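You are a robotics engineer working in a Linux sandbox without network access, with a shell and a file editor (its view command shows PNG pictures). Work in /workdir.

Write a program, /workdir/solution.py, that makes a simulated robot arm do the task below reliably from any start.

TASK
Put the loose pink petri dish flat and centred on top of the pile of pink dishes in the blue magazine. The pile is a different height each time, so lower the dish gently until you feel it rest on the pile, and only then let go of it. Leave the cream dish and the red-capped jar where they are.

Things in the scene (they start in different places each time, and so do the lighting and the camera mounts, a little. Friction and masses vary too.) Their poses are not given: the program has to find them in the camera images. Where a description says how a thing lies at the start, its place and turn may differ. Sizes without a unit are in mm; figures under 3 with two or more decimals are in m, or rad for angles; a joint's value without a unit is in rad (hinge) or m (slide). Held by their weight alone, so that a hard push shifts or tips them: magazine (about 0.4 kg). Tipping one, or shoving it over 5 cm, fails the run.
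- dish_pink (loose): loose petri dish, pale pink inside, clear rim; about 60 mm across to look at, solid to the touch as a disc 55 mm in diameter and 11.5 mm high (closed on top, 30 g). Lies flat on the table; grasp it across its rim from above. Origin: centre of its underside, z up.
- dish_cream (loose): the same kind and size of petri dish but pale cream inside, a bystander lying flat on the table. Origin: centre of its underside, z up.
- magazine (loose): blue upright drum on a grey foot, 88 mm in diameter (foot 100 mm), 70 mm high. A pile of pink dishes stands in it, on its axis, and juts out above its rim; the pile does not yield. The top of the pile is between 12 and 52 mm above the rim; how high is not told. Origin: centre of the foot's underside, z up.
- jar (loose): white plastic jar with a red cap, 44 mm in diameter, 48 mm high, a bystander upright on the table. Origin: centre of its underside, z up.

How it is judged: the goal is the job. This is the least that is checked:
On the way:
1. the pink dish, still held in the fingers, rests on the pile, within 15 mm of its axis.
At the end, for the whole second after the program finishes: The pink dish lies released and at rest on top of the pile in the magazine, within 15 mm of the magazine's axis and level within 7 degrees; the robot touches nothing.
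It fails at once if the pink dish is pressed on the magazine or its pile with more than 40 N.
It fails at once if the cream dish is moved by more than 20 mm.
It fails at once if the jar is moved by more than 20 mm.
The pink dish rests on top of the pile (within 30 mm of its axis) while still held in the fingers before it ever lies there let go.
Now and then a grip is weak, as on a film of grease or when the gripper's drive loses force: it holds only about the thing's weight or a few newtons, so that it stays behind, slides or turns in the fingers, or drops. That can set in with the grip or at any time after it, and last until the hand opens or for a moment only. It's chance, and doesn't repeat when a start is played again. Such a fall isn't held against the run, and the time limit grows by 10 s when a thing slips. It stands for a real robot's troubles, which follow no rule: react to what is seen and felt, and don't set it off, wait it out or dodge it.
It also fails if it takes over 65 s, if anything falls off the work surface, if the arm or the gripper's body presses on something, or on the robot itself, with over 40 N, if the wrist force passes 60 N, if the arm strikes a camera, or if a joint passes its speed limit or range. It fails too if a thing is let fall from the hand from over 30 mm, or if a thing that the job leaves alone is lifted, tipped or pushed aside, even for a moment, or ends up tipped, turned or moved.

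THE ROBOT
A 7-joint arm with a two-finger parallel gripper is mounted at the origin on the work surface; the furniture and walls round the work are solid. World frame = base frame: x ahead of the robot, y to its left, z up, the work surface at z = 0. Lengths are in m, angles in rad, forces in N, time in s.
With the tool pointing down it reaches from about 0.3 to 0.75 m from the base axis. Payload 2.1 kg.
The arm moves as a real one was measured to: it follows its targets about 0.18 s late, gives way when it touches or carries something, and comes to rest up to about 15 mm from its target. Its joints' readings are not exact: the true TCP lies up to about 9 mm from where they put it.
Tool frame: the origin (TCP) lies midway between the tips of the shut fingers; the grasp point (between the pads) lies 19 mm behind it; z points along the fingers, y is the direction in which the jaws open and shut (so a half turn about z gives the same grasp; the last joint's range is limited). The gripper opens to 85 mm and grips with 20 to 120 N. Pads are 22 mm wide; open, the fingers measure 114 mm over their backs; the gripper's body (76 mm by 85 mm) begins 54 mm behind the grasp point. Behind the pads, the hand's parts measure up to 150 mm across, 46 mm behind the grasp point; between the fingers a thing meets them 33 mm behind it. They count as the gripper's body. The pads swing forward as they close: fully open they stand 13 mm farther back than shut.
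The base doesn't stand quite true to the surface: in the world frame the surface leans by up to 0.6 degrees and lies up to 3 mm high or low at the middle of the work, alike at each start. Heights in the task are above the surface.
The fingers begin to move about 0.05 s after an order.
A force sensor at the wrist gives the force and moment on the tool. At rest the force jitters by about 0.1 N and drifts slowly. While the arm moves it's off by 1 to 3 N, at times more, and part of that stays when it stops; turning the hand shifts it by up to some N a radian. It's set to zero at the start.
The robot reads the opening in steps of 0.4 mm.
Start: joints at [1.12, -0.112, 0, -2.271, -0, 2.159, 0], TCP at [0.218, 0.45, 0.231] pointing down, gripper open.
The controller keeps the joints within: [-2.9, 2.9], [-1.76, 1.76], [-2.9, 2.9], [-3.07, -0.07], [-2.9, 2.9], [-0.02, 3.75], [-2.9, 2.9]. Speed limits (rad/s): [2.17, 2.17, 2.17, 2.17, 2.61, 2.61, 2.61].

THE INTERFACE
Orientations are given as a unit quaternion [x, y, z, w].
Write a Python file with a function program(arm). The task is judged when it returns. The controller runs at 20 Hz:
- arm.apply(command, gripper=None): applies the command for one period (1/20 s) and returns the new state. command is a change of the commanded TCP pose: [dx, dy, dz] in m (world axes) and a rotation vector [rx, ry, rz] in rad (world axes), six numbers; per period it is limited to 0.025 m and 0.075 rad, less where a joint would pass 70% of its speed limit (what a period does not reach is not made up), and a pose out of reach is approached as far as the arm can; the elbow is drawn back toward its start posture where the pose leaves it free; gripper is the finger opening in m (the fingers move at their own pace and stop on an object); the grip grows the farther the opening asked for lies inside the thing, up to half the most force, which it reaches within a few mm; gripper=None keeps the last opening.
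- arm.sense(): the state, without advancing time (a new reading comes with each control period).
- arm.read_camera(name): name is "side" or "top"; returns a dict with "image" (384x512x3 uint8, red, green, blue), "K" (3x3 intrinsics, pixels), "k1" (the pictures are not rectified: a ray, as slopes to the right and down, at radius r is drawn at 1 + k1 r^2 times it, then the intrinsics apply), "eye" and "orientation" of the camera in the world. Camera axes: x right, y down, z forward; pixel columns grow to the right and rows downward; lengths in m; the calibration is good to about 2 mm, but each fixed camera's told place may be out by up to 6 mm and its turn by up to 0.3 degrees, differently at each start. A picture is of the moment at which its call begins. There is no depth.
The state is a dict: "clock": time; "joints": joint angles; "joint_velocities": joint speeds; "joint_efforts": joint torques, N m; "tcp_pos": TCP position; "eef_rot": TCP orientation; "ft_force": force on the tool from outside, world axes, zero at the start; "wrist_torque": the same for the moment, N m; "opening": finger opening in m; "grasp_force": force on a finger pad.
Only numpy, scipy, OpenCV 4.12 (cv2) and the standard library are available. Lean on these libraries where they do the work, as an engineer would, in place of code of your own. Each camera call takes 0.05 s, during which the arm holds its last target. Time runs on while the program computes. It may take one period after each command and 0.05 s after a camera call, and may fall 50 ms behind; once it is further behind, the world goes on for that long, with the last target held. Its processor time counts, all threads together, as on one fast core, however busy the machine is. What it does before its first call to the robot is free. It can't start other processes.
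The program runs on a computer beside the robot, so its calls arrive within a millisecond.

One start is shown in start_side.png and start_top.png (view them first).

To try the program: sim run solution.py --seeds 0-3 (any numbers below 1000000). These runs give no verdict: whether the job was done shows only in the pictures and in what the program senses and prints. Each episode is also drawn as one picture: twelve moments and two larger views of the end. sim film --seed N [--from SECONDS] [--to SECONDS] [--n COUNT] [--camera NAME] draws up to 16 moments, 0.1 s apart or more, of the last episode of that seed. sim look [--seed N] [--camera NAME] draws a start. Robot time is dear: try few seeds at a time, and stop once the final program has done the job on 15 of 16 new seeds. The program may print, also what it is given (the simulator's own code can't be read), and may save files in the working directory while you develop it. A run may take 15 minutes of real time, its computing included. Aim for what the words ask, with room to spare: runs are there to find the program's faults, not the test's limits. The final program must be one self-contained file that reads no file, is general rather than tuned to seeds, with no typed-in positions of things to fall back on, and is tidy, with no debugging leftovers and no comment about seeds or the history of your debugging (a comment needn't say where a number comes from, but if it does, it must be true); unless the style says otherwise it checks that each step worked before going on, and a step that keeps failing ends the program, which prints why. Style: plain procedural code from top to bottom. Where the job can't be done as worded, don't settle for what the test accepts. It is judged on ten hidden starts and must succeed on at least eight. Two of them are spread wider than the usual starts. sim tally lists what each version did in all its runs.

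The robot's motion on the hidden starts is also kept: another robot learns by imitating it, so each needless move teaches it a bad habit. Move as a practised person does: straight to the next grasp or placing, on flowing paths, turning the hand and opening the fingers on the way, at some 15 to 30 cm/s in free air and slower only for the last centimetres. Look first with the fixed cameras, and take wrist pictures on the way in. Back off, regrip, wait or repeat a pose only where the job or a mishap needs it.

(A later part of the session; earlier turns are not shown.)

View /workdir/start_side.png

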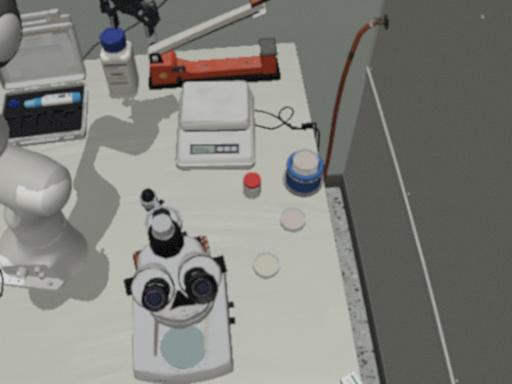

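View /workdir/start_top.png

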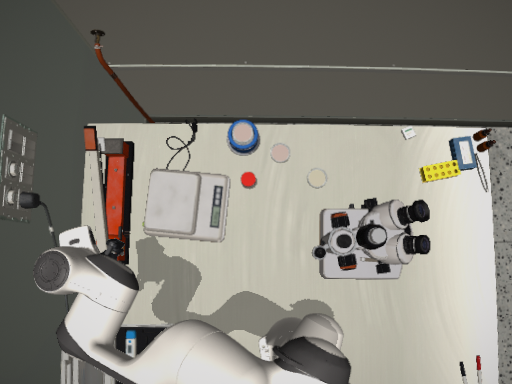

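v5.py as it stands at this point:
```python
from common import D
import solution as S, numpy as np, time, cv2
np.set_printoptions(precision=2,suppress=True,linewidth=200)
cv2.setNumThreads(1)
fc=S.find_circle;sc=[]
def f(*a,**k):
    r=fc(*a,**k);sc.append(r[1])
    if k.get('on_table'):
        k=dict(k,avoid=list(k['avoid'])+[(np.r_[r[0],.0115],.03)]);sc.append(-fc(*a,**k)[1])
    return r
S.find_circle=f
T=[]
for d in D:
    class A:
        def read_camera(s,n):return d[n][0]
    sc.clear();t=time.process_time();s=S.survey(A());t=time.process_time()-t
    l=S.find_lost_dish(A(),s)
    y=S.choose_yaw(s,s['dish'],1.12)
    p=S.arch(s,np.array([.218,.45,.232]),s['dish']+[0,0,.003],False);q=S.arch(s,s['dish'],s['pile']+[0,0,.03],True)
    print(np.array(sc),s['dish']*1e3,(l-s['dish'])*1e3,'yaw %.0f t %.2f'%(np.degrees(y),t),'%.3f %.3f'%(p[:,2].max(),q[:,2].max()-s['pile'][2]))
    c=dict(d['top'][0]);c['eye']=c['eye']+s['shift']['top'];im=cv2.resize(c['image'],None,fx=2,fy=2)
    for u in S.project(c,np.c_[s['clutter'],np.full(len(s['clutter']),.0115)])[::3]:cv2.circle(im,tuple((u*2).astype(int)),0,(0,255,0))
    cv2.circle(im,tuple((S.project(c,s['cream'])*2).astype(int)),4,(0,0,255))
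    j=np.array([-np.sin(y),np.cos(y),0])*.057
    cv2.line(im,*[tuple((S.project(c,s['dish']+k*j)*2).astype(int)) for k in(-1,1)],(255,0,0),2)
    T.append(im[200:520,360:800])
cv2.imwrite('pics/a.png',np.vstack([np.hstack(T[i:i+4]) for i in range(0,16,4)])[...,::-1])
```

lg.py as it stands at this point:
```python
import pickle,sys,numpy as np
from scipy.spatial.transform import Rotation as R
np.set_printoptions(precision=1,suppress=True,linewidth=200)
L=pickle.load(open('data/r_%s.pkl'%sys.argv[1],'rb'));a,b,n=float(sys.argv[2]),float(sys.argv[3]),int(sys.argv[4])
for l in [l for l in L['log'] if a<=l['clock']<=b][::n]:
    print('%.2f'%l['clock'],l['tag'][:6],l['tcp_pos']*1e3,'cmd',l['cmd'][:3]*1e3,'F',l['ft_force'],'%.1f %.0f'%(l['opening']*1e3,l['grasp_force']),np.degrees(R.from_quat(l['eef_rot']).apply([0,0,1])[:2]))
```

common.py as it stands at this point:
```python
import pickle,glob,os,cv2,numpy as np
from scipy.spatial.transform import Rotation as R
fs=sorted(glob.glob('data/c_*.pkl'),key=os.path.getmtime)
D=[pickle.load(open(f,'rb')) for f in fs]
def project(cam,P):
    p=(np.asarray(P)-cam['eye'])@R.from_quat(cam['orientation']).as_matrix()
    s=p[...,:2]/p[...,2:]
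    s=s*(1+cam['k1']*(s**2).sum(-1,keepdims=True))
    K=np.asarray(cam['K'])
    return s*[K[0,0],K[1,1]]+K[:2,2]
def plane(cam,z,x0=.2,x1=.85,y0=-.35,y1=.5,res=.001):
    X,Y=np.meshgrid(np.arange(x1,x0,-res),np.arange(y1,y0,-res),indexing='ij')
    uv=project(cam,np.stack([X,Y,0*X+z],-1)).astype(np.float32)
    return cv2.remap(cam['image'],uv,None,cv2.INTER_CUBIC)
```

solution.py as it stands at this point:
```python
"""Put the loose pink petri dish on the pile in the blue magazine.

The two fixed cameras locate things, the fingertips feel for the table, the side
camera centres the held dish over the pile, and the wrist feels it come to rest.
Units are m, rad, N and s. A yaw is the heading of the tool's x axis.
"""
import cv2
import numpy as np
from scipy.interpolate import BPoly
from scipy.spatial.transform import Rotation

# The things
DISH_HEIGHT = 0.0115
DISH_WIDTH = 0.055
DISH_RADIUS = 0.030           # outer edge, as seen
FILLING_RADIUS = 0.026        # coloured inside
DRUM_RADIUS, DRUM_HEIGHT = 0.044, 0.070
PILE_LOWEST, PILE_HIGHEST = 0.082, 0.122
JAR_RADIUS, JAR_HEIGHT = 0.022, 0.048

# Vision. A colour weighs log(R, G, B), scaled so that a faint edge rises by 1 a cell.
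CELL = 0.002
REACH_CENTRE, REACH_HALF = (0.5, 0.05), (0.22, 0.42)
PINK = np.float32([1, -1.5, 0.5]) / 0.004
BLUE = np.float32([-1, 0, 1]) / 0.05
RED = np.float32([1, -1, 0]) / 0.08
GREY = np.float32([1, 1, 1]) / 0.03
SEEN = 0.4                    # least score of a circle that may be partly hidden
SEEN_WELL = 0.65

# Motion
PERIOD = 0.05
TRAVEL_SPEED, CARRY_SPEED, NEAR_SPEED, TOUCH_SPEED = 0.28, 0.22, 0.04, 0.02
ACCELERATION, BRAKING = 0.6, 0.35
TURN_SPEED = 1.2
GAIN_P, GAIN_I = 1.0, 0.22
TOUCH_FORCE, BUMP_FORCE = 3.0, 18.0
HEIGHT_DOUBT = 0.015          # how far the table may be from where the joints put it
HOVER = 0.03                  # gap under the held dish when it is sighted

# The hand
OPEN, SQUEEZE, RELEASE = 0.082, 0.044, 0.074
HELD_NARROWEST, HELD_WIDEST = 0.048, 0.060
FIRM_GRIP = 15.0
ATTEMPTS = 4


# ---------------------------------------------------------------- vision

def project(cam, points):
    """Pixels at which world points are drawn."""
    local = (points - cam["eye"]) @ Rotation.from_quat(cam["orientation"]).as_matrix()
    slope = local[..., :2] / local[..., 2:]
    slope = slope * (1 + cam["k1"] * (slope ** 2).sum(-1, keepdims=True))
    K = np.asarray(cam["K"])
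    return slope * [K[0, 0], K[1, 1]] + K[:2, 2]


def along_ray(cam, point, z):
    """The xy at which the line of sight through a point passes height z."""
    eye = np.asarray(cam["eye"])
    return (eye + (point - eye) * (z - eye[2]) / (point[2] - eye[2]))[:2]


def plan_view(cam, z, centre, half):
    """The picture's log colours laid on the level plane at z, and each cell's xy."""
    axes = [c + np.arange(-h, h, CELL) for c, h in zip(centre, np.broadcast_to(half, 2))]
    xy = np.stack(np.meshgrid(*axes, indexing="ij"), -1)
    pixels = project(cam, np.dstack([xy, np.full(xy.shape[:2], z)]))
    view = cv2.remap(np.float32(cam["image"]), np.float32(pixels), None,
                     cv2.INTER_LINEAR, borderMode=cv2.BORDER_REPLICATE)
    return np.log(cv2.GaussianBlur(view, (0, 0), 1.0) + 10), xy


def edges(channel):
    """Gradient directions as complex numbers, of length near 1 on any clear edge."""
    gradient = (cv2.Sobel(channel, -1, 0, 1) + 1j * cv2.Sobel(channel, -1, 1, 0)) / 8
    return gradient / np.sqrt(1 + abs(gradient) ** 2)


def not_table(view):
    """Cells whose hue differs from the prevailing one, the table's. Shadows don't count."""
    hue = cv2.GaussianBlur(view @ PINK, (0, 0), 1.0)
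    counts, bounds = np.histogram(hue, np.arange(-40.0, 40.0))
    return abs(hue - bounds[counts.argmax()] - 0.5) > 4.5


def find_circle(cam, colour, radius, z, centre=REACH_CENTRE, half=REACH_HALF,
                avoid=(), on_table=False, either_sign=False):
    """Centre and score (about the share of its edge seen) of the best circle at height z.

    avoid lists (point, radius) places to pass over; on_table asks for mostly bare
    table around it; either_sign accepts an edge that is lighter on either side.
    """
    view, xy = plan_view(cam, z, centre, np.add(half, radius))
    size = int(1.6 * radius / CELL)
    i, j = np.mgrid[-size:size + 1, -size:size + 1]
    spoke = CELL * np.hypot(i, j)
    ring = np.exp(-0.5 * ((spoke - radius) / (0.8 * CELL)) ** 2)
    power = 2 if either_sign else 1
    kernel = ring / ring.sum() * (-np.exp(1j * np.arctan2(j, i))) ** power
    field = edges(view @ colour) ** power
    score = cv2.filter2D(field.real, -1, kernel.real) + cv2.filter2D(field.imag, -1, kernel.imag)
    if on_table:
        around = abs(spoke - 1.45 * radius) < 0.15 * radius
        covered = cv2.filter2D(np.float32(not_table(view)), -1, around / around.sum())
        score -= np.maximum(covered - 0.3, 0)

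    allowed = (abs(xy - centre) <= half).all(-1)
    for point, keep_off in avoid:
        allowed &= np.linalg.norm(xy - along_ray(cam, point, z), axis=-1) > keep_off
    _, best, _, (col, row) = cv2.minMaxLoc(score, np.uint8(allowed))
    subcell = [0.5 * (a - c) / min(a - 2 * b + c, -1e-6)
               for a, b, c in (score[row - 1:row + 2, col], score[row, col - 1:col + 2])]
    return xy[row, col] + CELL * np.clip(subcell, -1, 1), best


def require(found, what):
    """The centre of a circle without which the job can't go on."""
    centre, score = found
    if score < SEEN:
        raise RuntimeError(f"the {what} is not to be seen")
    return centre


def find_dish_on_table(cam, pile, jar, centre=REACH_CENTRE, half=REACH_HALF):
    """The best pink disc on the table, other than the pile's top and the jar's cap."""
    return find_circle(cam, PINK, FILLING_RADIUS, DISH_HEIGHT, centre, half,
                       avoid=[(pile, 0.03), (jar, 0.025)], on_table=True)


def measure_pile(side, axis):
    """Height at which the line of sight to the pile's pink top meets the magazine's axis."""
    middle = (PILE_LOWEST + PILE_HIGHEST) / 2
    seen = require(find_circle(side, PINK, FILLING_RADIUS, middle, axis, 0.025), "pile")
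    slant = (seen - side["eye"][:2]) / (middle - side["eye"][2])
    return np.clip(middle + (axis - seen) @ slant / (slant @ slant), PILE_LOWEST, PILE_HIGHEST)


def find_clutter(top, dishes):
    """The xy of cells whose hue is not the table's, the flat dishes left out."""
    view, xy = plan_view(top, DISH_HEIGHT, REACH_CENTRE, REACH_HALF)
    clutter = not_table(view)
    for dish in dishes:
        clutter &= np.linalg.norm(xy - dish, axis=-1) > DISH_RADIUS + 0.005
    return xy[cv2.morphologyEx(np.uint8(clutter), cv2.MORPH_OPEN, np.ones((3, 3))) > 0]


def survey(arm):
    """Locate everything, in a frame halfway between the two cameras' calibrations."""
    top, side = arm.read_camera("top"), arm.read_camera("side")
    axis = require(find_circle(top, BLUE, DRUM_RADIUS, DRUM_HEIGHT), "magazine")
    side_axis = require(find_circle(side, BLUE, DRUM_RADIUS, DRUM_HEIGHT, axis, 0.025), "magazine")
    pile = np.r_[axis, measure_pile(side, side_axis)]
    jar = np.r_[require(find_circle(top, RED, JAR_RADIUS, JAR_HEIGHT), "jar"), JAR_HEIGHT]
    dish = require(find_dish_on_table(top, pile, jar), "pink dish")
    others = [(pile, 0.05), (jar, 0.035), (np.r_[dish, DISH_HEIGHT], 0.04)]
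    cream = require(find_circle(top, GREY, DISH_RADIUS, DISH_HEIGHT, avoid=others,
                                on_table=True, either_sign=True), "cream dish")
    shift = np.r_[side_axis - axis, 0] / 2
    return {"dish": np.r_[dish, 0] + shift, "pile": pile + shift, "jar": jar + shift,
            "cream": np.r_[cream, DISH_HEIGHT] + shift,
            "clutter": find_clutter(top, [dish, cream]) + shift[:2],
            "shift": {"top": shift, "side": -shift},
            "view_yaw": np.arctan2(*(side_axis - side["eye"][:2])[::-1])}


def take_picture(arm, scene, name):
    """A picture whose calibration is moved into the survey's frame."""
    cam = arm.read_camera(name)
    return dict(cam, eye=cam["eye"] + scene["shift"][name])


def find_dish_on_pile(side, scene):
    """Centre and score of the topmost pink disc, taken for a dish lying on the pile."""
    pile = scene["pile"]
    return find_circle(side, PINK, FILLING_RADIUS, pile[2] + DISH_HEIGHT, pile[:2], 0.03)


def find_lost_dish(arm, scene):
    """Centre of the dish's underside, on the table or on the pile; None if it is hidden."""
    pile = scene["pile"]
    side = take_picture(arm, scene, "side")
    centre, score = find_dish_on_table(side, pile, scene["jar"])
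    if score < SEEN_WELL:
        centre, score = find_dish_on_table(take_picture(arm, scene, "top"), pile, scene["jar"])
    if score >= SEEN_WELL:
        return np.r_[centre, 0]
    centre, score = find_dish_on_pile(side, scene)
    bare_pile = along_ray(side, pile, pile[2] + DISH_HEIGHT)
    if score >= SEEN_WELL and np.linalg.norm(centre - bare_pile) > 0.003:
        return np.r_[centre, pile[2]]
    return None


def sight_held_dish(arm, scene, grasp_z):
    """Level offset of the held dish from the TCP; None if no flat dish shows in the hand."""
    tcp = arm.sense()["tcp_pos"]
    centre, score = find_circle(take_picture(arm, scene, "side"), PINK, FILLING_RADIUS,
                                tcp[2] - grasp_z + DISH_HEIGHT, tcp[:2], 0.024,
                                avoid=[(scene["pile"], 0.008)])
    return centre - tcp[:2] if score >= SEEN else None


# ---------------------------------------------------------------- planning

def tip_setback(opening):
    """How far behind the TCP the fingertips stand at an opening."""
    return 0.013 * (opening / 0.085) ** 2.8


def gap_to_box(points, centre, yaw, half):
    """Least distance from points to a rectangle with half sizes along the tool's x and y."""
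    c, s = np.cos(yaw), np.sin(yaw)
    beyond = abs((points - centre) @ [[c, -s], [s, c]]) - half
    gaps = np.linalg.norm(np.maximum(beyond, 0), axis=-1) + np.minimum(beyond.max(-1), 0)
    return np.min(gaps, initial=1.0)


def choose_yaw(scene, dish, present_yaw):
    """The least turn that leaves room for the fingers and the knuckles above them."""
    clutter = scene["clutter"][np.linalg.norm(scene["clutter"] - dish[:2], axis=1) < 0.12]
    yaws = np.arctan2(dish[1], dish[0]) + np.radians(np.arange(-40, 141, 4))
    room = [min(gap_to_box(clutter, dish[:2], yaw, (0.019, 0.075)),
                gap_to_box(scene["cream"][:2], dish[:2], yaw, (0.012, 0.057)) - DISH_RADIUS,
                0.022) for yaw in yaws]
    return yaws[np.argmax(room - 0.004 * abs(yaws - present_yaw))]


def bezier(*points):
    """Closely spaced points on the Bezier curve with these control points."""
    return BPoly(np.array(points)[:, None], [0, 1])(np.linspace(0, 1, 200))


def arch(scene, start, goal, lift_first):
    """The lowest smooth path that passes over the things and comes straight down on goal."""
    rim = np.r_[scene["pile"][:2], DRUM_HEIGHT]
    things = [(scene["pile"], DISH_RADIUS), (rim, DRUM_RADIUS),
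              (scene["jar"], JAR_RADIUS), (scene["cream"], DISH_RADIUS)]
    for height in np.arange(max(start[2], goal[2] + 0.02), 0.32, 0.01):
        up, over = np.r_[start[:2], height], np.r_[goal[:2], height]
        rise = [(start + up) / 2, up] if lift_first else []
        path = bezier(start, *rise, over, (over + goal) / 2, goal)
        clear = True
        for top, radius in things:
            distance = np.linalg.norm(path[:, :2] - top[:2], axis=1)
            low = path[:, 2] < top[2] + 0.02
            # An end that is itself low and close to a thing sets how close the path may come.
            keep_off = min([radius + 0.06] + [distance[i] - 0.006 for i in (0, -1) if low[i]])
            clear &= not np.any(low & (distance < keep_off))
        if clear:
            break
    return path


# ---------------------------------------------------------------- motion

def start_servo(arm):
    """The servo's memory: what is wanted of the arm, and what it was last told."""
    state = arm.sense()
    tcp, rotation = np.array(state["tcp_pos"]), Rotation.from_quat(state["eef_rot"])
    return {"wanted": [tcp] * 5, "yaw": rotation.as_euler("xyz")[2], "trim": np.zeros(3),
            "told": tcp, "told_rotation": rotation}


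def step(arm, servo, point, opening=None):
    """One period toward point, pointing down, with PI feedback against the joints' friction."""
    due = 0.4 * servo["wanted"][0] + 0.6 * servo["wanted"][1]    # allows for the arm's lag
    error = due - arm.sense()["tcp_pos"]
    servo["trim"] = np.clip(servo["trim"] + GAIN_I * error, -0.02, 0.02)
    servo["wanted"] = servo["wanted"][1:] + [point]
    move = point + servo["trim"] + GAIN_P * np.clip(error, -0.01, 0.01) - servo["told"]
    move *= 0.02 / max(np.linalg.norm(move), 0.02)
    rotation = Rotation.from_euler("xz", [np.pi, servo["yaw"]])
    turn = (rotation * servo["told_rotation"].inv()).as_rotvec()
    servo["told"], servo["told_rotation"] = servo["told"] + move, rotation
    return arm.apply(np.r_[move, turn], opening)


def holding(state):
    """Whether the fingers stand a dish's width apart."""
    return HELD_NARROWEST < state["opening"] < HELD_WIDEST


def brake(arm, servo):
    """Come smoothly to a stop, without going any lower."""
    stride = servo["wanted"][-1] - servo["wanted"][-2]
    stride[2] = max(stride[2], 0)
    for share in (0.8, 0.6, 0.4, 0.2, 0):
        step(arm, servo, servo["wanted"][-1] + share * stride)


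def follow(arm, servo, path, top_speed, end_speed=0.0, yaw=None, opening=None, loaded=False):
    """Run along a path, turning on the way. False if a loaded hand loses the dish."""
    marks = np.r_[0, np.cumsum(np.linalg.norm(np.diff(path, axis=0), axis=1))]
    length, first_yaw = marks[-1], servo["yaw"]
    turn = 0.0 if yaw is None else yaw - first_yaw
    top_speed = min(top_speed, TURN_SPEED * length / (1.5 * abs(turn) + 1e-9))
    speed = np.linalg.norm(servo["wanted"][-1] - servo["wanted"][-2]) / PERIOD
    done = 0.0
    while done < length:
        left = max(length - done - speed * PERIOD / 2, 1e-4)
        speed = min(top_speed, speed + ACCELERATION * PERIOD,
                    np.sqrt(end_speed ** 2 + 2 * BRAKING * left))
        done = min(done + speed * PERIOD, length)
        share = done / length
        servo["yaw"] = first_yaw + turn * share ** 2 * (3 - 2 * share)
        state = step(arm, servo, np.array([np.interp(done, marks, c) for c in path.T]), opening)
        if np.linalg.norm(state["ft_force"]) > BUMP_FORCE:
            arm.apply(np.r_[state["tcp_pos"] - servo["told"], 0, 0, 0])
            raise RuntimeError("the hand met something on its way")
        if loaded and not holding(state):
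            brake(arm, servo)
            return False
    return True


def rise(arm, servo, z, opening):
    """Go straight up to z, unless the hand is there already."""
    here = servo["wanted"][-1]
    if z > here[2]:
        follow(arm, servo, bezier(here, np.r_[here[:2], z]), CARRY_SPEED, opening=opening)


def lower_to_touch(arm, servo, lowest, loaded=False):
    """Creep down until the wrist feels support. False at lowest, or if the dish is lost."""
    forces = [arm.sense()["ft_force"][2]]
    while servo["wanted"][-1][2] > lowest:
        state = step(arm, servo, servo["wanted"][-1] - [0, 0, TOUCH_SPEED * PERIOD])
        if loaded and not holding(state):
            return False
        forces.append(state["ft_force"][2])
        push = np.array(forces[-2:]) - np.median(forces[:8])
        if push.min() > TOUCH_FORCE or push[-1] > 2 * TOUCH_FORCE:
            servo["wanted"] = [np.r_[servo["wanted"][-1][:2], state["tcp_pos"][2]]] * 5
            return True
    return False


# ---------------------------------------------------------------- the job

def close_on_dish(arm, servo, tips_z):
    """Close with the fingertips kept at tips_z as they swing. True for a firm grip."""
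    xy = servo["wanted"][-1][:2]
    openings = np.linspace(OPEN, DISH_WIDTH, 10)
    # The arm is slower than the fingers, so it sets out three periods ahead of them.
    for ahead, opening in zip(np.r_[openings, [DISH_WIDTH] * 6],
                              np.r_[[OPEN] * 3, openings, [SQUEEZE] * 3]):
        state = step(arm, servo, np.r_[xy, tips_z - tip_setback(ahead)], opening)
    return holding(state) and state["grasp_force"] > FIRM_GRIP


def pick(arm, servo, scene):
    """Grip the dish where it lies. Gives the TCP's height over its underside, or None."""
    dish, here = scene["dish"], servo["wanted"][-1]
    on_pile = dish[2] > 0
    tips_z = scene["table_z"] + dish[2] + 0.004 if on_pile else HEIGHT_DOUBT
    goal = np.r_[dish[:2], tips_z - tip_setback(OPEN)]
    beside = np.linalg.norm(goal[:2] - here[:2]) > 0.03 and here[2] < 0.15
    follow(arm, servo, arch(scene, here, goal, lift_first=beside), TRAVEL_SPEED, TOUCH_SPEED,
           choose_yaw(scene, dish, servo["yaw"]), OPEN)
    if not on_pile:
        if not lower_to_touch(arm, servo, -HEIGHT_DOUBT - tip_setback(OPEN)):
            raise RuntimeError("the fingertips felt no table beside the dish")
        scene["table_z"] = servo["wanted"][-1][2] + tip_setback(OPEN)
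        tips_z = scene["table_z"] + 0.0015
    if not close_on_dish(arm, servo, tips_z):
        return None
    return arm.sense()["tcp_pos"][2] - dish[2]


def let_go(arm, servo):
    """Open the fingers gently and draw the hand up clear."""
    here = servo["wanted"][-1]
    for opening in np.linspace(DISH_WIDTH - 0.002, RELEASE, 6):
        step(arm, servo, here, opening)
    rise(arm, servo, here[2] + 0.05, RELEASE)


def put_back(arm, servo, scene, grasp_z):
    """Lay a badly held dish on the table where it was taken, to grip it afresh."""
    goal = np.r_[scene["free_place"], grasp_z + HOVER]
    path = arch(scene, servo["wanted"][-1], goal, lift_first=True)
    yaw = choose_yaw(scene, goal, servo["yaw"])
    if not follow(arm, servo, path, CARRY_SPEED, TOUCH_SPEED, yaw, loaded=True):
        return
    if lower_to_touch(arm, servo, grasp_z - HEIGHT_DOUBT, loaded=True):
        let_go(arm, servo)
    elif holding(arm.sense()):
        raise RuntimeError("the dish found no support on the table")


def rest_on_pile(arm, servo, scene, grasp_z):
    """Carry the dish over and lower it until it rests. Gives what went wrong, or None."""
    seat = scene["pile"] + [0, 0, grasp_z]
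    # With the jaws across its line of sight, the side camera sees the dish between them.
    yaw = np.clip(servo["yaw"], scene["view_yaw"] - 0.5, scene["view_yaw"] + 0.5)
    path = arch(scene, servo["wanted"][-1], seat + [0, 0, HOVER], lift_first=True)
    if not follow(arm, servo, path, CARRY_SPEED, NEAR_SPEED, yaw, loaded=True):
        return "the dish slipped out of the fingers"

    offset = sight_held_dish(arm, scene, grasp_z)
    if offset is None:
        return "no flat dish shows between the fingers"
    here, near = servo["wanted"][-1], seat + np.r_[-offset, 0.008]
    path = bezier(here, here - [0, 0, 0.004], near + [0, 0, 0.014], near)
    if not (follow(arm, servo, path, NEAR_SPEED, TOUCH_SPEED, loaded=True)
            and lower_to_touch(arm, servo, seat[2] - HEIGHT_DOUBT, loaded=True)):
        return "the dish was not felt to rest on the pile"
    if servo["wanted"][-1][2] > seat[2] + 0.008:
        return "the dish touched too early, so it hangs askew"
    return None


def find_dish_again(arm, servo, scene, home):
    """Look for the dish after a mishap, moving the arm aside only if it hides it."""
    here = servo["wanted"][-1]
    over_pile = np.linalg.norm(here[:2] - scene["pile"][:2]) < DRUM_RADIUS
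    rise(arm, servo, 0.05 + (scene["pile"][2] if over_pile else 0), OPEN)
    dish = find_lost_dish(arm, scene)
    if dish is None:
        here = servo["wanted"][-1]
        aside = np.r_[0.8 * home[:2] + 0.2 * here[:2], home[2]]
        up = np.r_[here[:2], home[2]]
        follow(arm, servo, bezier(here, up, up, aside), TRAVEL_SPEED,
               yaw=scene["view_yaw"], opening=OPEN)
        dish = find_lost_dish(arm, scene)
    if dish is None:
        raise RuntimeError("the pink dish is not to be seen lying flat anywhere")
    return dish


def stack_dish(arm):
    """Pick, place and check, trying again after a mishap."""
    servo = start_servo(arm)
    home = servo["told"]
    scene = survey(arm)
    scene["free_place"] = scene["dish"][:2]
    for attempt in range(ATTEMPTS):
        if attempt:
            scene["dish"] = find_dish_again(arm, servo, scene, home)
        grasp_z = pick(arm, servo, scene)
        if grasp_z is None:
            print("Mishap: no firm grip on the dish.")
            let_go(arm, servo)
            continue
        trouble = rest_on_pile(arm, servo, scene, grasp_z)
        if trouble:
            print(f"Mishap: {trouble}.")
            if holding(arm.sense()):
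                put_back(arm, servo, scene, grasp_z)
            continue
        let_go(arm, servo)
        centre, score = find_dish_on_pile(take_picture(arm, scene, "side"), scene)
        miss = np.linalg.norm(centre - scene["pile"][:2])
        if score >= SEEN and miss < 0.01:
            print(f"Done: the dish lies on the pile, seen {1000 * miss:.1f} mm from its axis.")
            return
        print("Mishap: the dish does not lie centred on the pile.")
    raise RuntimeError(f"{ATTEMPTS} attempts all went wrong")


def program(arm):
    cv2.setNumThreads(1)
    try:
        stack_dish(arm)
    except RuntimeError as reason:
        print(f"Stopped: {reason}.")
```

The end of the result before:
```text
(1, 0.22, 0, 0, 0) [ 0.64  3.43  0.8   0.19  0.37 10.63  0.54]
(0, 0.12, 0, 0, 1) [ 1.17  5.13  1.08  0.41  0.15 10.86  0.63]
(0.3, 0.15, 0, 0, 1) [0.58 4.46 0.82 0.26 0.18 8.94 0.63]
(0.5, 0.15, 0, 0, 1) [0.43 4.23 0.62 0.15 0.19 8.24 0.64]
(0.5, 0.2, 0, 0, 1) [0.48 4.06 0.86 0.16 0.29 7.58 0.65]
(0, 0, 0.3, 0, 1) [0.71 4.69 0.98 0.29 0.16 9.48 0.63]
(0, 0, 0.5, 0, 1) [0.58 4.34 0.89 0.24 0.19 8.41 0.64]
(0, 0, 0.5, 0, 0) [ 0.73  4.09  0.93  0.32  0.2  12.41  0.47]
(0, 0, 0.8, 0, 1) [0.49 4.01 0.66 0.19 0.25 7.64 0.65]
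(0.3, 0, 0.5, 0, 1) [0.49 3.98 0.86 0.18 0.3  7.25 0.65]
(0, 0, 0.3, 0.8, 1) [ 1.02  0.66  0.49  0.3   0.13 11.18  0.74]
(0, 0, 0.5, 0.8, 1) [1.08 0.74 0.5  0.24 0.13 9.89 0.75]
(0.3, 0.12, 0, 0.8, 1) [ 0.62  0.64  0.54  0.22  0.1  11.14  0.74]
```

```bash
cd /workdir; python3 - <<'E'
s=open('solution.py').read()
def between(a,b,new):
    global s
    i=s.index(a);j=s.index(b,i);s=s[:i]+new+s[j:]
def rep(a,b):
    global s
    assert a in s,a
    s=s.replace(a,b)
rep("import Rotation\n","import Rotation\nfrom scipy.stats import binom\n")
rep("GAIN_P, GAIN_I = 1.0, 0.22\n","""LAG = np.array([4.0, 3.0, 4.0])                        # periods, along x, y and z
RESPONSE = binom.pmf(np.arange(9)[:, None], 8, LAG / 8)  # share of each past target in the pose
TRIM_RATE = 0.35
""")
rep("TOUCH_FORCE, BUMP_FORCE = 3.0","TOUCH_FORCE, BUMP_FORCE = 2.5")
rep("FIRM_GRIP = 15.0","FIRM_GRIP = 5.0")
rep("score -= np.maximum(covered - 0.3, 0)","score -= 2 * np.maximum(covered - 0.4, 0)")
between("def start_servo","def holding",'''def start_servo(arm):
    """The servo's memory: what is wanted of the arm, and what it has been told."""
    state = arm.sense()
    tcp, rotation = np.array(state["tcp_pos"]), Rotation.from_quat(state["eef_rot"])
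    return {"point": tcp, "stride": np.zeros(3), "yaw": rotation.as_euler("xyz")[2],
            "trim": np.zeros(3), "told": tcp, "told_rotation": rotation,
            "past": np.tile(tcp, (len(RESPONSE), 1)), "clock": state["clock"]}


def step(arm, servo, point, opening=None):
    """One period toward point, pointing down.

    Friction leaves the arm short of where its past targets should have brought it;
    that shortfall, smoothed, is added to the next target.
    """
    state = arm.sense()
    for _ in range(1 + round((state["clock"] - servo["clock"]) / PERIOD)):
        servo["past"] = np.vstack([servo["told"], servo["past"][:-1]])
    shortfall = (RESPONSE * servo["past"]).sum(0) - state["tcp_pos"]
    servo["trim"] += TRIM_RATE * (np.clip(shortfall, -0.03, 0.03) - servo["trim"])

    stride = point - servo["point"]
    lead = (LAG - LAG.min()) * stride        # keeps the slower axes in step
    move = point + lead + servo["trim"] - servo["told"]
    move *= 0.024 / max(np.linalg.norm(move), 0.024)
    rotation = Rotation.from_euler("xz", [np.pi, servo["yaw"]])
    turn = (rotation * servo["told_rotation"].inv()).as_rotvec()
    state = arm.apply(np.r_[move, turn], opening)
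    servo.update(point=point, stride=stride, told=servo["told"] + move,
                 told_rotation=rotation, clock=state["clock"])
    return state


def ease_off(servo):
    """Drop the downward trim that builds up while the hand leans on something."""
    servo["trim"][2] += 0.007
    servo["past"][:, 2] += 0.007


''')
rep('''    stride = servo["wanted"][-1] - servo["wanted"][-2]
    stride[2] = max(stride[2], 0)
''','''    stride = np.r_[servo["stride"][:2], max(servo["stride"][2], 0)]
''')
rep('servo["wanted"][-1] - servo["wanted"][-2]','servo["stride"]')
rep('''servo["wanted"] = [np.r_[servo["wanted"][-1][:2], state["tcp_pos"][2]]] * 5''','''servo.update(point=np.r_[servo["point"][:2], state["tcp_pos"][2]], stride=np.zeros(3))''')
rep('servo["wanted"][-1]','servo["point"]')
rep('''        tips_z = scene["table_z"] + 0.0015
''','''        tips_z = scene["table_z"] + 0.0015
        ease_off(servo)
''')
rep('''    for opening in np.linspace(DISH_WIDTH - 0.002, RELEASE, 6):''','''    ease_off(servo)
    for opening in np.linspace(SQUEEZE, RELEASE, 9):''')
between("def rest_on_pile","def find_dish_again",'''def rest_on_pile(arm, servo, scene, grasp_z):
    """Carry the dish over and lower it until it rests. Gives the mishap, if any."""
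    seat = scene["pile"] + [0, 0, grasp_z]
    offset = sight_held_dish(arm, scene, grasp_z)
    hover = seat + [0, 0, HOVER] - (0 if offset is None else offset)
    # With the jaws across its line of sight, the side camera sees the dish between them.
    yaw = np.clip(servo["yaw"], scene["view_yaw"] - 0.6, scene["view_yaw"] + 0.6)
    path = arch(scene, servo["point"], hover, lift_first=True)
    if not follow(arm, servo, path, CARRY_SPEED, NEAR_SPEED, yaw, loaded=True):
        return SLIPPED

    offset = sight_held_dish(arm, scene, grasp_z)
    if offset is None:
        return ASKEW
    here, near = servo["point"], seat + [0, 0, 0.010] - offset
    path = bezier(here, here - [0, 0, 0.003], near + [0, 0, 0.014], near)
    if not follow(arm, servo, path, NEAR_SPEED, TOUCH_SPEED, loaded=True):
        return SLIPPED
    if not lower_to_touch(arm, servo, seat[2] - 0.014, loaded=True):
        return UNFELT if holding(arm.sense()) else SLIPPED
    if servo["point"][2] > seat[2] + 0.008:
        return ASKEW
    for _ in range(4):                       # the dish settles flat under the light press
        step(arm, servo, servo["point"])
    return None


''')
rep("return centre - tcp[:2] if score","return np.r_[centre - tcp[:2], 0] if score")
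rep("ATTEMPTS = 4\n",'''
# Mishaps
ATTEMPTS = 4
SLIPPED = "the dish slipped out of the fingers"
ASKEW = "the dish does not sit flat in the fingers"
UNFELT = "the dish gave way in the fingers before the pile was felt"
''')
rep('''            if holding(arm.sense()):
                put_back(arm, servo, scene, grasp_z)
''','''            if trouble == ASKEW:
                put_back(arm, servo, scene, grasp_z)
            elif trouble == UNFELT:
                let_go(arm, servo)
''')
open('solution.py','w').write(s)
E
python3 v5.py | cut -c25-70; cat solution.py hook.py > dev.py; sim run dev.py --seeds 4,7,8,9;python3 lg.py 2878599 0 10 2
```

```text
  0.9  -0.42  0.7  -0.49  0.84 -0.43] [561.63 
  0.93 -0.41  0.73 -0.51  0.87 -0.42] [491.7  
  0.93 -0.47  0.71 -0.51  0.84 -0.4 ] [554.43 
  0.94 -0.46  0.65 -0.5   0.91 -0.4 ] [ 527.73
  0.97 -0.44  0.66 -0.5   0.92 -0.4 ] [485.77 
  0.98 -0.5   0.53 -0.49  0.95 -0.36] [ 487.12
  0.98 -0.47  0.69 -0.48  0.92 -0.44] [545.08 
  0.96 -0.49  0.57 -0.53  0.89 -0.39] [506.18 
  0.96 -0.43  0.6  -0.49  0.87 -0.81] [418.78 
  0.88 -0.49  0.76 -0.5   0.89 -0.4 ] [516.76 
  0.97 -0.45  0.5  -0.48  0.92 -0.43] [555.34 
  0.97 -0.45  0.73 -0.51  0.89 -0.45] [476.53 
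  0.97 -0.47  0.58 -0.52  0.93 -0.4 ] [495.68 
  0.88 -0.39  0.8  -0.5   0.87 -0.42] [510.36 
  0.95 -0.45  0.72 -0.5   0.83 -0.36] [476.92 
  0.98 -0.44  0.68 -0.53  0.95 -0.42] [531.41 
seed 4: ran (10.28 s, 0.13 s of it while the program computed)
  peaks (forces smoothed over 0.04 s; joint_speed as a share of its limit): {'wrist_N': 9.81, 'joint_speed': 0.34}
  printed:
    0.23 survey {'dish': [545.0, 45.0, 0.0], 'pile': [593.0, 174.0, 106.0], 'jar': [446.0, 116.0, 48.0], 'cream': [589.0, -118.0, 12.0]} tcp [218.1 450.4 232.1] Fz -0.1 op 85.4 gf 0 sc 0.69
    0.23 choose_yaw 1.4786 tcp [218.1 450.4 232.1] Fz -0.1 op 85.4 gf 0 sc 0.69
    3.83 lower_to_touch True tcp [546.4  46.3  -7.1] Fz 13.0 op 82.0 gf 6 sc 0.69
    4.63 close_on_dish True tcp [551.3  45.3   2.9] Fz 0.2 op 52.5 gf 63 sc 0.69
    4.68 sight_held_dish [-0.0076  0.0002  0.    ] tcp [551.   45.4   2.9] Fz -0.4 op 52.5 gf 63 sc 0.87
    6.23 sight_held_dish [-0.0083  0.0036  0.    ] tcp [598.1 174.8 138.2] Fz -0.9 op 52.5 gf 63 sc 0.88
    7.58 lower_to_touch True tcp [603.2 170.5 108.3] Fz 2.0 op 52.5 gf 63 sc 0.88
    Done: the dish lies on the pile, seen 2.7 mm from its axis.
    id 2878599
seed 7: ran (10.54 s, 0.14 s of it while the program computed)
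  peaks (forces smoothed over 0.04 s; joint_speed as a share of its limit): {'wrist_N': 13.22, 'joint_speed': 0.37}
  printed:
    0.24 survey {'dish': [506.0, -0.0, 0.0], 'pile': [577.0, 144.0, 92.0], 'jar': [392.0, 117.0, 48.0], 'cream': [453.0, -91.0, 12.0]} tcp [218.  450.5 232. ] Fz -0.1 op 85.4 gf 0 sc 0.57
    0.24 choose_yaw 1.1168 tcp [218.  450.5 232. ] Fz -0.1 op 85.4 gf 0 sc 0.57
    3.89 lower_to_touch True tcp [507.7   0.8  -7. ] Fz 18.0 op 82.0 gf 9 sc 0.57
    4.69 close_on_dish True tcp [512.4   0.6   3.1] Fz 0.3 op 52.5 gf 63 sc 0.57
    4.74 sight_held_dish [-0.0056 -0.0013  0.    ] tcp [5.122e+02 4.000e-01 3.300e+00] Fz -0.1 op 52.5 gf 63 sc 0.86
    6.34 sight_held_dish [-0.0069  0.0035  0.    ] tcp [580.8 145.6 122.9] Fz -0.3 op 54.4 gf 10 sc 0.76
    7.84 lower_to_touch True tcp [584.8 140.7  93.9] Fz 4.0 op 54.4 gf 11 sc 0.76
    Done: the dish lies on the pile, seen 2.5 mm from its axis.
    id 2869905
seed 8: ran (10.42 s, 0.12 s of it while the program computed)
  peaks (forces smoothed over 0.04 s; joint_speed as a share of its limit): {'wrist_N': 16.73, 'joint_speed': 0.41}
  printed:
    0.23 survey {'dish': [419.0, 3.0, 0.0], 'pile': [519.0, 107.0, 116.0], 'jar': [394.0, 105.0, 48.0], 'cream': [590.0, -21.0, 12.0]} tcp [218.  450.5 232.1] Fz -0.2 op 85.4 gf 0 sc 0.60
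    0.23 choose_yaw 1.1247 tcp [218.  450.5 232.1] Fz -0.2 op 85.4 gf 0 sc 0.60
    3.77 lower_to_touch True tcp [419.    3.2  -7.2] Fz 11.2 op 82.0 gf 6 sc 0.60
    4.58 close_on_dish True tcp [425.    2.7   3. ] Fz 0.4 op 52.5 gf 63 sc 0.60
    4.62 sight_held_dish [-0.0021 -0.0021  0.    ] tcp [425.    2.2   3. ] Fz -0.5 op 52.5 gf 63 sc 0.66
    6.22 sight_held_dish [-0.0031  0.0036  0.    ] tcp [517.7 109.3 147.9] Fz -0.1 op 52.5 gf 63 sc 0.75
    7.72 lower_to_touch True tcp [525.2 103.4 118.3] Fz 4.0 op 52.5 gf 63 sc 0.75
    Done: the dish lies on the pile, seen 4.7 mm from its axis.
    id 2612804
seed 9: ran (10.36 s, 0.11 s of it while the program computed)
  peaks (forces smoothed over 0.04 s; joint_speed as a share of its limit): {'wrist_N': 9.82, 'joint_speed': 0.33}
  printed:
    0.21 survey {'dish': [555.0, 12.0, 0.0], 'pile': [594.0, 163.0, 109.0], 'jar': [463.0, 121.0, 48.0], 'cream': [576.0, 355.0, 12.0]} tcp [218.  450.5 232. ] Fz 0.0 op 85.4 gf 0 sc 0.50
    0.21 choose_yaw 1.1386 tcp [218.  450.5 232. ] Fz 0.0 op 85.4 gf 0 sc 0.50
    3.91 lower_to_touch True tcp [556.9  13.3  -6.8] Fz 10.2 op 82.0 gf 5 sc 0.50
    4.71 close_on_dish True tcp [562.7  12.5   3.2] Fz 0.3 op 52.2 gf 63 sc 0.50
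    4.76 sight_held_dish [-0.0041  0.0003  0.    ] tcp [562.2  12.7   3.4] Fz 0.1 op 52.2 gf 63 sc 0.91
    6.41 sight_held_dish [-0.0059  0.0033  0.    ] tcp [597.  162.8 140.9] Fz -1.8 op 52.2 gf 63 sc 0.86
    7.66 lower_to_touch True tcp [601.2 158.1 112.6] Fz 5.0 op 52.2 gf 63 sc 0.86
    Done: the dish lies on the pile, seen 2.4 mm from its axis.
    id 2600421
seed 4 drawn, picture: /workdir/pics/film_27_4.png
seed 7 drawn, picture: /workdir/pics/film_27_7.png
seed 8 drawn, picture: /workdir/pics/film_27_8.png
seed 9 drawn, picture: /workdir/pics/film_27_9.png
4 run
0.28 follow [218.  450.5 232.1] cmd [ 1.9 -1.2 -0. ] F [-0.1 -0.1  0.1] 85.4 0 [0.  0.1]
0.38 follow [218.3 450.4 232.1] cmd [ 3.8 -3.6  0. ] F [-1.   0.3 -0.2] 82.0 0 [0.  0.1]
0.48 follow [220.9 449.1 232.1] cmd [ 5.7 -6.3 -0.1] F [-0.8  1.  -0.2] 82.0 0 [0.  0.1]
0.58 follow [228.2 445.2 231.8] cmd [ 7.4 -9.5 -0.2] F [-1.6  0.9  0.3] 82.0 0 [-0.1  0.1]
0.68 follow [241.  436.1 230.5] cmd [  8.9 -12.6  -0.1] F [-1.   1.3  1.3] 82.0 0 [-0.2 -0. ]
0.78 follow [258.6 419.4 228.6] cmd [  7.7 -13.1   0.1] F [-0.1  1.8 -0. ] 82.0 0 [-0.4 -0.2]
0.88 follow [278.7 395.9 227.7] cmd [  7.1 -12.5  -0.1] F [ 0.5  1.8 -0.7] 82.0 0 [-0.5 -0.4]
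0.98 follow [297.7 369.2 228. ] cmd [  7.  -11.5  -0.6] F [ 0.4 -0.7 -0.2] 82.0 0 [-0.5 -0.5]
1.08 follow [313.7 342.6 228.8] cmd [  7.4 -10.6  -1.2] F [1.  1.2 2.2] 82.0 0 [-0.5 -0.4]
1.18 follow [327.1 317.7 229. ] cmd [  8.1 -10.1  -1.7] F [-0.6  0.8  0.4] 82.0 0 [-0.5 -0.4]
1.28 follow [339.8 294.6 227.9] cmd [ 8.9 -9.8 -2. ] F [-0.5  0.4  0.2] 82.0 0 [-0.7 -0.4]
1.38 follow [353.9 273.4 225.3] cmd [ 9.4 -9.9 -2.3] F [ 0.7  0.9 -1.5] 82.0 0 [-0.7 -0.4]
1.48 follow [369.3 252.8 222.4] cmd [  9.5 -10.2  -2.6] F [ 0.8 -0.2 -3.5] 82.0 0 [-0.6 -0.2]
1.58 follow [385.3 232.  219.8] cmd [  9.7 -10.2  -3.3] F [ 0.4 -0.9 -0.2] 82.0 0 [-0.5  0.2]
1.68 follow [401.4 210.9 214.9] cmd [  9.7 -10.2  -3.9] F [-0.1 -0.2  0.4] 82.0 0 [-0.4  0.5]
1.78 follow [417.3 189.  207.3] cmd [  9.8 -10.   -4. ] F [ 1.1 -1.1 -0.3] 82.0 0 [-0.2  0.6]
1.88 follow [434.2 166.8 198.8] cmd [ 9.7 -9.6 -4.5] F [ 1.4 -0.1  0.2] 82.0 0 [0.1 0.4]
1.98 follow [452.3 145.1 190.6] cmd [ 9.1 -9.1 -5.8] F [ 0.9 -0.2  1.3] 82.0 0 [ 0.3 -0. ]
2.08 follow [470.2 126.  181.9] cmd [ 8.3 -8.8 -7.6] F [ 0.7 -0.5  1.4] 82.0 0 [ 0.4 -0.1]
2.18 follow [487.4 108.5 171.3] cmd [ 7.3 -8.4 -9.6] F [ 0.6 -0.6  1.4] 82.0 0 [ 0.4 -0.1]
2.28 follow [503.5  92.1 157.3] cmd [  5.7  -7.3 -11.7] F [ 0.3 -0.7  0.7] 82.0 0 [ 0.4 -0. ]
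2.38 follow [517.8  75.7 139.1] cmd [  3.6  -5.2 -13.1] F [ 1.8 -1.3 -0.3] 82.0 0 [ 0.4 -0.1]
2.48 follow [529.2  60.6 116.7] cmd [  1.6  -2.4 -11.2] F [ 1.2 -2.3  0.8] 82.0 0 [ 0.3 -0.2]
2.58 follow [536.7  49.4  91.5] cmd [ 0.8 -0.4 -9.4] F [ 1.1 -2.1 -0.1] 82.0 0 [ 0.2 -0.5]
2.68 follow [540.6  43.4  67. ] cmd [ 0.5  0.5 -7.3] F [ 0.9 -0.8  0.7] 82.0 0 [-0.1 -0.8]
2.78 follow [542.4  42.2  45.8] cmd [ 0.3  0.6 -5.3] F [-0.2 -1.3 -0.5] 82.0 0 [-0.3 -1.1]
2.88 follow [543.5  43.6  29.5] cmd [ 0.2  0.2 -3.6] F [-0.2  0.1 -0.4] 82.0 0 [-0.4 -1.2]
2.98 follow [544.4  45.5  18.2] cmd [ 0.1 -0.2 -2.2] F [ 0.5  0.6 -1. ] 82.0 0 [-0.5 -1.3]
3.08 follow [545.4  46.7  11.1] cmd [-0.1 -0.4 -0.8] F [ 0.7 -0.2 -1.1] 82.0 0 [-0.5 -1.2]
3.18 lower_ [546.2  47.    7.3] cmd [-0.2 -0.4 -1.9] F [ 1.3 -0.3  0. ] 82.0 0 [-0.4 -1.1]
3.28 lower_ [546.7  46.6   5.8] cmd [-0.3 -0.3 -1.5] F [ 1.1 -0.5  0.2] 82.0 0 [-0.4 -0.9]
3.38 lower_ [547.   46.3   4.7] cmd [-0.3 -0.2 -1.5] F [ 1.3 -0.2  0.3] 82.0 0 [-0.3 -0.7]
3.48 lower_ [547.1  46.1   3. ] cmd [-0.3 -0.2 -1.6] F [ 1.  -0.2  0.1] 82.0 0 [-0.3 -0.5]
3.58 lower_ [546.9  46.    0.3] cmd [-0.3 -0.2 -1.5] F [ 1.  -0.2  0.6] 82.0 0 [-0.3 -0.4]
3.68 lower_ [546.5  46.2  -2.9] cmd [-0.2 -0.2 -1.2] F [ 0.6 -0.6 -0.1] 82.0 0 [-0.3 -0.3]
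3.78 lower_ [546.2  46.3  -6.1] cmd [-0.1 -0.2 -1. ] F [ 0.7 -0.3 -0.1] 82.0 0 [-0.3 -0.2]
3.88 close_ [546.3  46.3  -7.1] cmd [-0.2 -0.2 14.6] F [-4.6 -0.7  9.8] 82.0 5 [-0.3 -0. ]
3.98 close_ [546.9  45.9  -6.4] cmd [-0.3 -0.2  0.1] F [ 0.3 -0.8 -0.2] 82.0 0 [-0.2 -0. ]
4.08 close_ [547.8  45.   -5.5] cmd [-0.5  0.   0.2] F [ 0.6 -0.6 -0.5] 82.0 0 [-0.1 -0.1]
4.18 close_ [548.2  44.3  -4.8] cmd [-0.5  0.1  1.6] F [ 0.5 -1.1  0. ] 76.0 0 [-0.  -0.1]
4.28 close_ [550.2  44.1  -2.3] cmd [-0.9  0.2  1. ] F [ 0.8 -0.8 -1.1] 70.3 0 [ 0.3 -0.1]
4.38 close_ [551.3  44.4  -0.5] cmd [-1.   0.1 -0.6] F [ 0.6 -0.6 -0.3] 64.3 0 [ 0.4 -0. ]
4.48 close_ [551.8  44.9   0.5] cmd [-1.  -0.   0.3] F [ 0.6 -0.6 -0.4] 58.2 0 [ 0.5 -0. ]
4.58 close_ [551.1  45.3   2.2] cmd [-0.7 -0.1  0.2] F [ 0.8 -0.2 -0.2] 52.5 63 [0.4 0. ]
4.73 follow [550.3  45.3   2.5] cmd [-1.2 -0.1  2.7] F [ 1.2 -0.7 -0.3] 52.5 63 [0.4 0.1]
4.83 follow [548.9  45.    1.9] cmd [-0.5 -0.   6.2] F [ 1.  -0.5 -0.5] 52.5 63 [0.2 0.1]
4.93 follow [548.5  44.7   4.7] cmd [-0.3  0.2  9.4] F [ 0.2 -0.6 -1.5] 52.5 63 [0.3 0. ]
5.03 follow [548.8  45.   13.9] cmd [ 0.   0.9 12.5] F [ 0.1 -0.5 -2.3] 52.5 63 [ 0.3 -0. ]
5.13 follow [549.8  46.5  31.4] cmd [ 0.4  2.  11. ] F [ 1.4  0.5 -1.4] 52.5 63 [0.3 0.1]
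5.23 follow [550.5  49.   55.2] cmd [1.3 3.6 9.7] F [ 1.9 -1.1 -2.4] 52.5 63 [0.4 0.2]
5.33 follow [550.1  52.9  80.6] cmd [2.7 5.8 7.7] F [ 1.  -2.1  0. ] 52.5 63 [0.5 0.5]
5.43 follow [549.   59.8 103.1] cmd [4.2 7.8 5.5] F [-0.7 -1.4 -0.9] 52.5 63 [0.6 0.8]
5.53 follow [550.2  70.4 121. ] cmd [5.3 9.3 3.7] F [ 0.2 -1.4 -1.1] 52.5 63 [0.7 1. ]
5.63 follow [555.   85.3 133.9] cmd [ 5.7 10.2  2.3] F [ 1.3 -0.9  0.2] 52.5 63 [0.7 1.1]
5.73 follow [561.3 103.8 143.7] cmd [5.  9.3 0.5] F [ 1.8 -1.8  1.2] 52.5 63 [0.8 1.3]
5.83 follow [569.1 124.  150.4] cmd [ 4.5  7.6 -0.8] F [ 0.2 -1.8  0.4] 52.5 63 [0.9 1.4]
5.93 follow [577.5 143.  152.7] cmd [ 3.5  5.5 -1.7] F [ 0.4 -0.9 -0.5] 52.5 63 [0.9 1.4]
6.03 follow [585.8 158.5 150.6] cmd [ 2.2  3.3 -2.6] F [ 1.1 -1.  -0.3] 52.5 63 [0.8 1.4]
6.13 follow [593.2 169.2 145.3] cmd [ 0.1  0.  -2.3] F [ 1.2  0.3 -0.9] 52.5 63 [0.7 1.4]
6.28 follow [599.6 175.7 135. ] cmd [ 0.3 -1.  -1.1] F [-0.  -0.4 -0.9] 52.5 63 [0.3 1.2]
6.38 follow [601.5 176.  131. ] cmd [-0.1 -1.  -0.7] F [ 1.4 -0.8 -1. ] 52.5 63 [0.2 1.1]
6.48 follow [602.4 175.8 129.7] cmd [-0.3 -1.  -1.2] F [ 0.6 -0.5 -0.7] 52.5 63 [0.1 1. ]
6.58 follow [602.7 174.7 129.4] cmd [-0.2 -0.8 -1.8] F [ 0.5 -0.4 -0.4] 52.5 63 [0.1 1. ]
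6.68 follow [603.  172.8 128.9] cmd [-0.2 -0.4 -2.4] F [ 0.4 -0.7 -0.2] 52.5 63 [0.1 0.9]
6.78 follow [602.8 170.9 126.7] cmd [-0.2 -0.   0.1] F [ 0.6 -0.7 -0.8] 52.5 63 [-0.1  0.9]
6.88 lower_ [602.2 169.5 123.4] cmd [-0.1  0.2 -1.5] F [ 1.  -0.3 -0.3] 52.5 63 [-0.4  0.8]
6.98 lower_ [602.  169.1 120. ] cmd [-0.   0.3 -1.3] F [ 1.6 -0.7 -0.2] 52.5 63 [-0.5  0.7]
7.08 lower_ [602.2 169.1 117. ] cmd [-0.1  0.2 -1. ] F [ 0.8 -0.6 -0.8] 52.5 63 [-0.5  0.6]
7.18 lower_ [602.4 169.  114.3] cmd [-0.2  0.3 -1. ] F [ 1.  -0.8 -0.4] 52.5 63 [-0.6  0.6]
7.28 lower_ [602.6 169.1 112.1] cmd [-0.2  0.2 -1. ] F [ 1.2 -0.7 -0.3] 52.5 63 [-0.6  0.6]
7.38 lower_ [602.7 169.6 110.4] cmd [-0.2  0.1 -1. ] F [ 0.6 -0.9 -0.4] 52.5 63 [-0.5  0.6]
7.48 lower_ [602.8 170.2 108.7] cmd [-0.2  0.  -1.1] F [ 0.5 -0.9  0. ] 52.5 63 [-0.5  0.6]
7.58 lower_ [603.2 170.5 108.3] cmd [-0.3 -0.  -1.3] F [ 0.  -0.9  2. ] 52.5 63 [-0.4  0.6]
7.68 lower_ [603.3 170.7 108.3] cmd [-0.3 -0.  -0.7] F [ 0.5 -1.1  1.5] 52.5 63 [-0.4  0.6]
7.78 lower_ [603.3 170.6 108.3] cmd [-0.3 -0.  -0.6] F [ 0.3 -1.   1.9] 52.5 63 [-0.4  0.6]
7.88 let_go [603.4 170.6 108.3] cmd [-0.3 -0.   0. ] F [ 0.8 -1.2  1.7] 52.5 63 [-0.4  0.5]
7.98 let_go [603.4 170.7 108.4] cmd [-0.3 -0.  -0.3] F [ 0.9 -0.6  0.7] 52.5 63 [-0.4  0.5]
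8.08 let_go [603.3 171.1 108.3] cmd [-0.3 -0.1 -0.2] F [ 0.8 -0.8 -0.1] 58.6 0 [-0.4  0.5]
8.18 let_go [603.1 171.7 108.3] cmd [-0.2 -0.2  0.2] F [ 0.7 -0.8 -0.5] 66.2 0 [-0.4  0.6]
8.28 follow [603.  171.8 108.3] cmd [-0.2 -0.3  3. ] F [ 0.7 -0.4 -0.1] 73.7 0 [-0.4  0.6]
8.38 follow [603.1 171.6 108.5] cmd [-0.2 -0.2  6. ] F [ 0.7 -0.6 -0.7] 74.1 0 [-0.4  0.6]
8.48 follow [604.2 171.5 111.4] cmd [-0.4 -0.1  9.2] F [ 0.1 -0.4 -0.8] 74.1 0 [-0.1  0.6]
8.58 follow [604.5 171.3 119.9] cmd [-0.6 -0.2  5.3] F [ 0.1 -1.4 -1.6] 74.1 0 [0.1 0.7]
8.68 follow [603.5 171.1 133.4] cmd [-0.3 -0.1  3.6] F [ 1.2 -0.6 -0.7] 74.1 0 [0.2 0.8]
8.78 follow [602.  170.9 147.3] cmd [ 0.  -0.1  1.2] F [1.4 0.2 1. ] 74.1 0 [0.4 0.9]
8.88 follow [600.7 170.7 157.5] cmd [ 0.2 -0.  -1.1] F [ 0.7 -0.3  1.2] 74.1 0 [0.5 1. ]
```

```bash
cd /workdir; cat > v6.py <<'E'
from common import D
import solution as S, numpy as np, cv2, pickle,glob
from solution import *
np.set_printoptions(precision=2,suppress=True,linewidth=200)
for f in glob.glob('data/r_*.pkl'):
    L=pickle.load(open(f,'rb'));m=max(L['log'],key=lambda l:np.linalg.norm(l['ft_force']))
    print((L['fc'][-1][2][0]-L['ev'][0][2]['pile'][:2])*1e3,m['clock'],m['tag'],m['ft_force'])
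SC=[]
for d in D:
    class A:
        def read_camera(s,n):return d[n][0]
    s=survey(A());SC.append((s,take_picture(A(),s,'top')))
for gs,ys,r,pw in[(.03,1e3,.03,1),(.03,.004,.03,1),(.03,.004,.028,1),(.015,.003,.028,1),(.015,.002,.027,1),(.03,.002,.026,1),(1e3,.002,.026,1),(.015,1e3,.03,1),(.015,1e3,.032,1)]:
    o=[]
    for s,c in SC:
        view,xy=plan_view(c,.0115,REACH_CENTRE,np.add(REACH_HALF,r));i,j=np.mgrid[-24:25,-24:25];sp=CELL*np.hypot(i,j)
        ring=np.exp(-.5*((sp-r)/.0016)**2);k=ring/ring.sum()*np.exp(2j*np.arctan2(j,i))
        G=[(cv2.Sobel(ch,-1,0,1)+1j*cv2.Sobel(ch,-1,1,0))/8 for ch in(view.sum(-1)/gs,(view[...,1]-view[...,2])/ys)]
        f=sum(g*g for g in G)/(1+sum(abs(g)**2 for g in G))
        sc=cv2.filter2D(f.real,-1,k.real)+cv2.filter2D(f.imag,-1,k.imag)
        a=abs(sp-1.45*r)<.15*r;sc-=2*np.maximum(cv2.filter2D(np.float32(not_table(view)),-1,a/a.sum())-.4,0)
        g=view.mean(-1);a=sp<.022;a=a/a.sum();sd=np.sqrt(abs(cv2.filter2D(g*g,-1,a)-cv2.filter2D(g,-1,a)**2));sc-=pw*5*sd
        sc[~(abs(xy-REACH_CENTRE)<=REACH_HALF).all(-1)]=0
        for p,q in[(s['pile'],.05),(s['jar'],.035),(s['dish'],.04)]:sc[np.linalg.norm(xy-along_ray(c,p,.0115),axis=-1)<q]=0
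        b=sc.max();p=xy.reshape(-1,2)[sc.argmax()];sc[np.linalg.norm(xy-p,axis=-1)<.03]=0;o.append((b,sc.max(),np.linalg.norm(p-s['cream'][:2])))
    print(gs,ys,r);print(np.array(o).T)
E
python3 v6.py
```

```text
[ 0.98 -2.22] 3.9083 lower_to_touch [-9.7   0.46 10.23]
[ 3.68 -2.42] 3.7083 close_on_dish [-4.33  0.1   7.49]
[ 4.57 -1.09] 3.825 close_on_dish [-8.72  0.17 15.11]
[ 2.04 -1.37] 3.8917 lower_to_touch [-11.11  -0.01  18.01]
[ 2.   -2.14] 4.2667 close_on_dish [-3.95 -1.11  8.  ]
[ 1.34 -3.35] 4.0167 lower_to_touch [-6.62  2.41  8.08]
[ 1.4  -2.29] 3.8333 lower_to_touch [-9.44 -1.55 12.97]
0.03 1000.0 0.03
[[0.64 0.71 0.69 0.64 0.64 0.53 0.65 0.59 0.55 0.75 0.43 0.7  0.43 0.78 0.69 0.64]
 [0.29 0.34 0.33 0.4  0.33 0.37 0.34 0.25 0.34 0.28 0.33 0.43 0.33 0.34 0.33 0.35]
 [0.   0.   0.   0.   0.   0.   0.   0.   0.   0.   0.37 0.   0.35 0.   0.   0.  ]]
0.03 0.004 0.03
[[0.73 0.77 0.81 0.8  0.77 0.73 0.74 0.72 0.85 0.78 0.65 0.75 0.6  0.83 0.76 0.73]
 [0.29 0.35 0.34 0.4  0.32 0.36 0.34 0.26 0.35 0.28 0.34 0.43 0.33 0.34 0.34 0.35]
 [0.   0.   0.   0.   0.   0.01 0.01 0.   0.   0.   0.37 0.   0.35 0.   0.   0.01]]
0.03 0.004 0.028
[[0.75 0.84 0.82 0.84 0.8  0.75 0.76 0.73 0.79 0.84 0.69 0.83 0.66 0.88 0.84 0.76]
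 [0.34 0.37 0.35 0.45 0.4  0.4  0.39 0.32 0.39 0.35 0.39 0.39 0.38 0.38 0.42 0.41]
 [0.   0.   0.   0.   0.   0.01 0.   0.   0.   0.   0.37 0.   0.35 0.   0.   0.  ]]
0.015 0.003 0.028
[[0.76 0.87 0.83 0.87 0.81 0.77 0.79 0.77 0.77 0.86 0.71 0.83 0.68 0.91 0.87 0.79]
 [0.36 0.39 0.37 0.47 0.42 0.41 0.42 0.34 0.41 0.37 0.4  0.41 0.39 0.39 0.45 0.44]
 [0.   0.   0.   0.   0.   0.   0.   0.   0.   0.   0.37 0.   0.35 0.   0.   0.  ]]
0.015 0.002 0.027
[[0.82 0.88 0.86 0.88 0.84 0.85 0.8  0.78 0.78 0.9  0.76 0.89 0.82 0.91 0.89 0.82]
 [0.4  0.43 0.41 0.49 0.44 0.42 0.47 0.39 0.43 0.37 0.43 0.41 0.42 0.42 0.47 0.45]
 [0.   0.   0.   0.   0.   0.   0.   0.   0.   0.   0.37 0.   0.35 0.   0.   0.  ]]
0.03 0.002 0.026
[[0.88 0.92 0.9  0.91 0.84 0.92 0.87 0.85 0.82 0.91 0.9  0.93 0.92 0.89 0.92 0.88]
 [0.39 0.43 0.39 0.49 0.43 0.41 0.45 0.42 0.43 0.41 0.42 0.43 0.41 0.42 0.44 0.43]
 [0.   0.   0.   0.   0.01 0.   0.   0.01 0.01 0.   0.37 0.   0.35 0.   0.   0.  ]]
1000.0 0.002 0.026
[[0.81 0.85 0.77 0.75 0.77 0.93 0.85 0.79 0.81 0.84 0.9  0.9  0.94 0.7  0.84 0.89]
 [0.24 0.27 0.24 0.2  0.26 0.24 0.28 0.22 0.25 0.24 0.22 0.22 0.3  0.23 0.26 0.18]
 [0.   0.   0.   0.   0.   0.   0.   0.   0.01 0.   0.37 0.   0.35 0.   0.   0.  ]]
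0.015 1000.0 0.03
[[0.69 0.77 0.73 0.68 0.68 0.63 0.71 0.69 0.62 0.79 0.49 0.75 0.51 0.82 0.73 0.72]
 [0.31 0.35 0.34 0.41 0.33 0.38 0.34 0.26 0.35 0.29 0.34 0.44 0.35 0.35 0.34 0.37]
 [0.   0.   0.   0.   0.   0.   0.   0.   0.   0.   0.37 0.   0.35 0.   0.   0.  ]]
0.015 1000.0 0.032
[[0.64 0.7  0.66 0.66 0.75 0.76 0.84 0.74 0.75 0.72 0.54 0.69 0.47 0.72 0.72 0.85]
 [0.32 0.29 0.35 0.33 0.29 0.3  0.34 0.28 0.3  0.27 0.3  0.45 0.3  0.29 0.31 0.29]
 [0.01 0.01 0.01 0.   0.   0.   0.01 0.01 0.01 0.01 0.38 0.   0.35 0.01 0.01 0.  ]]
```

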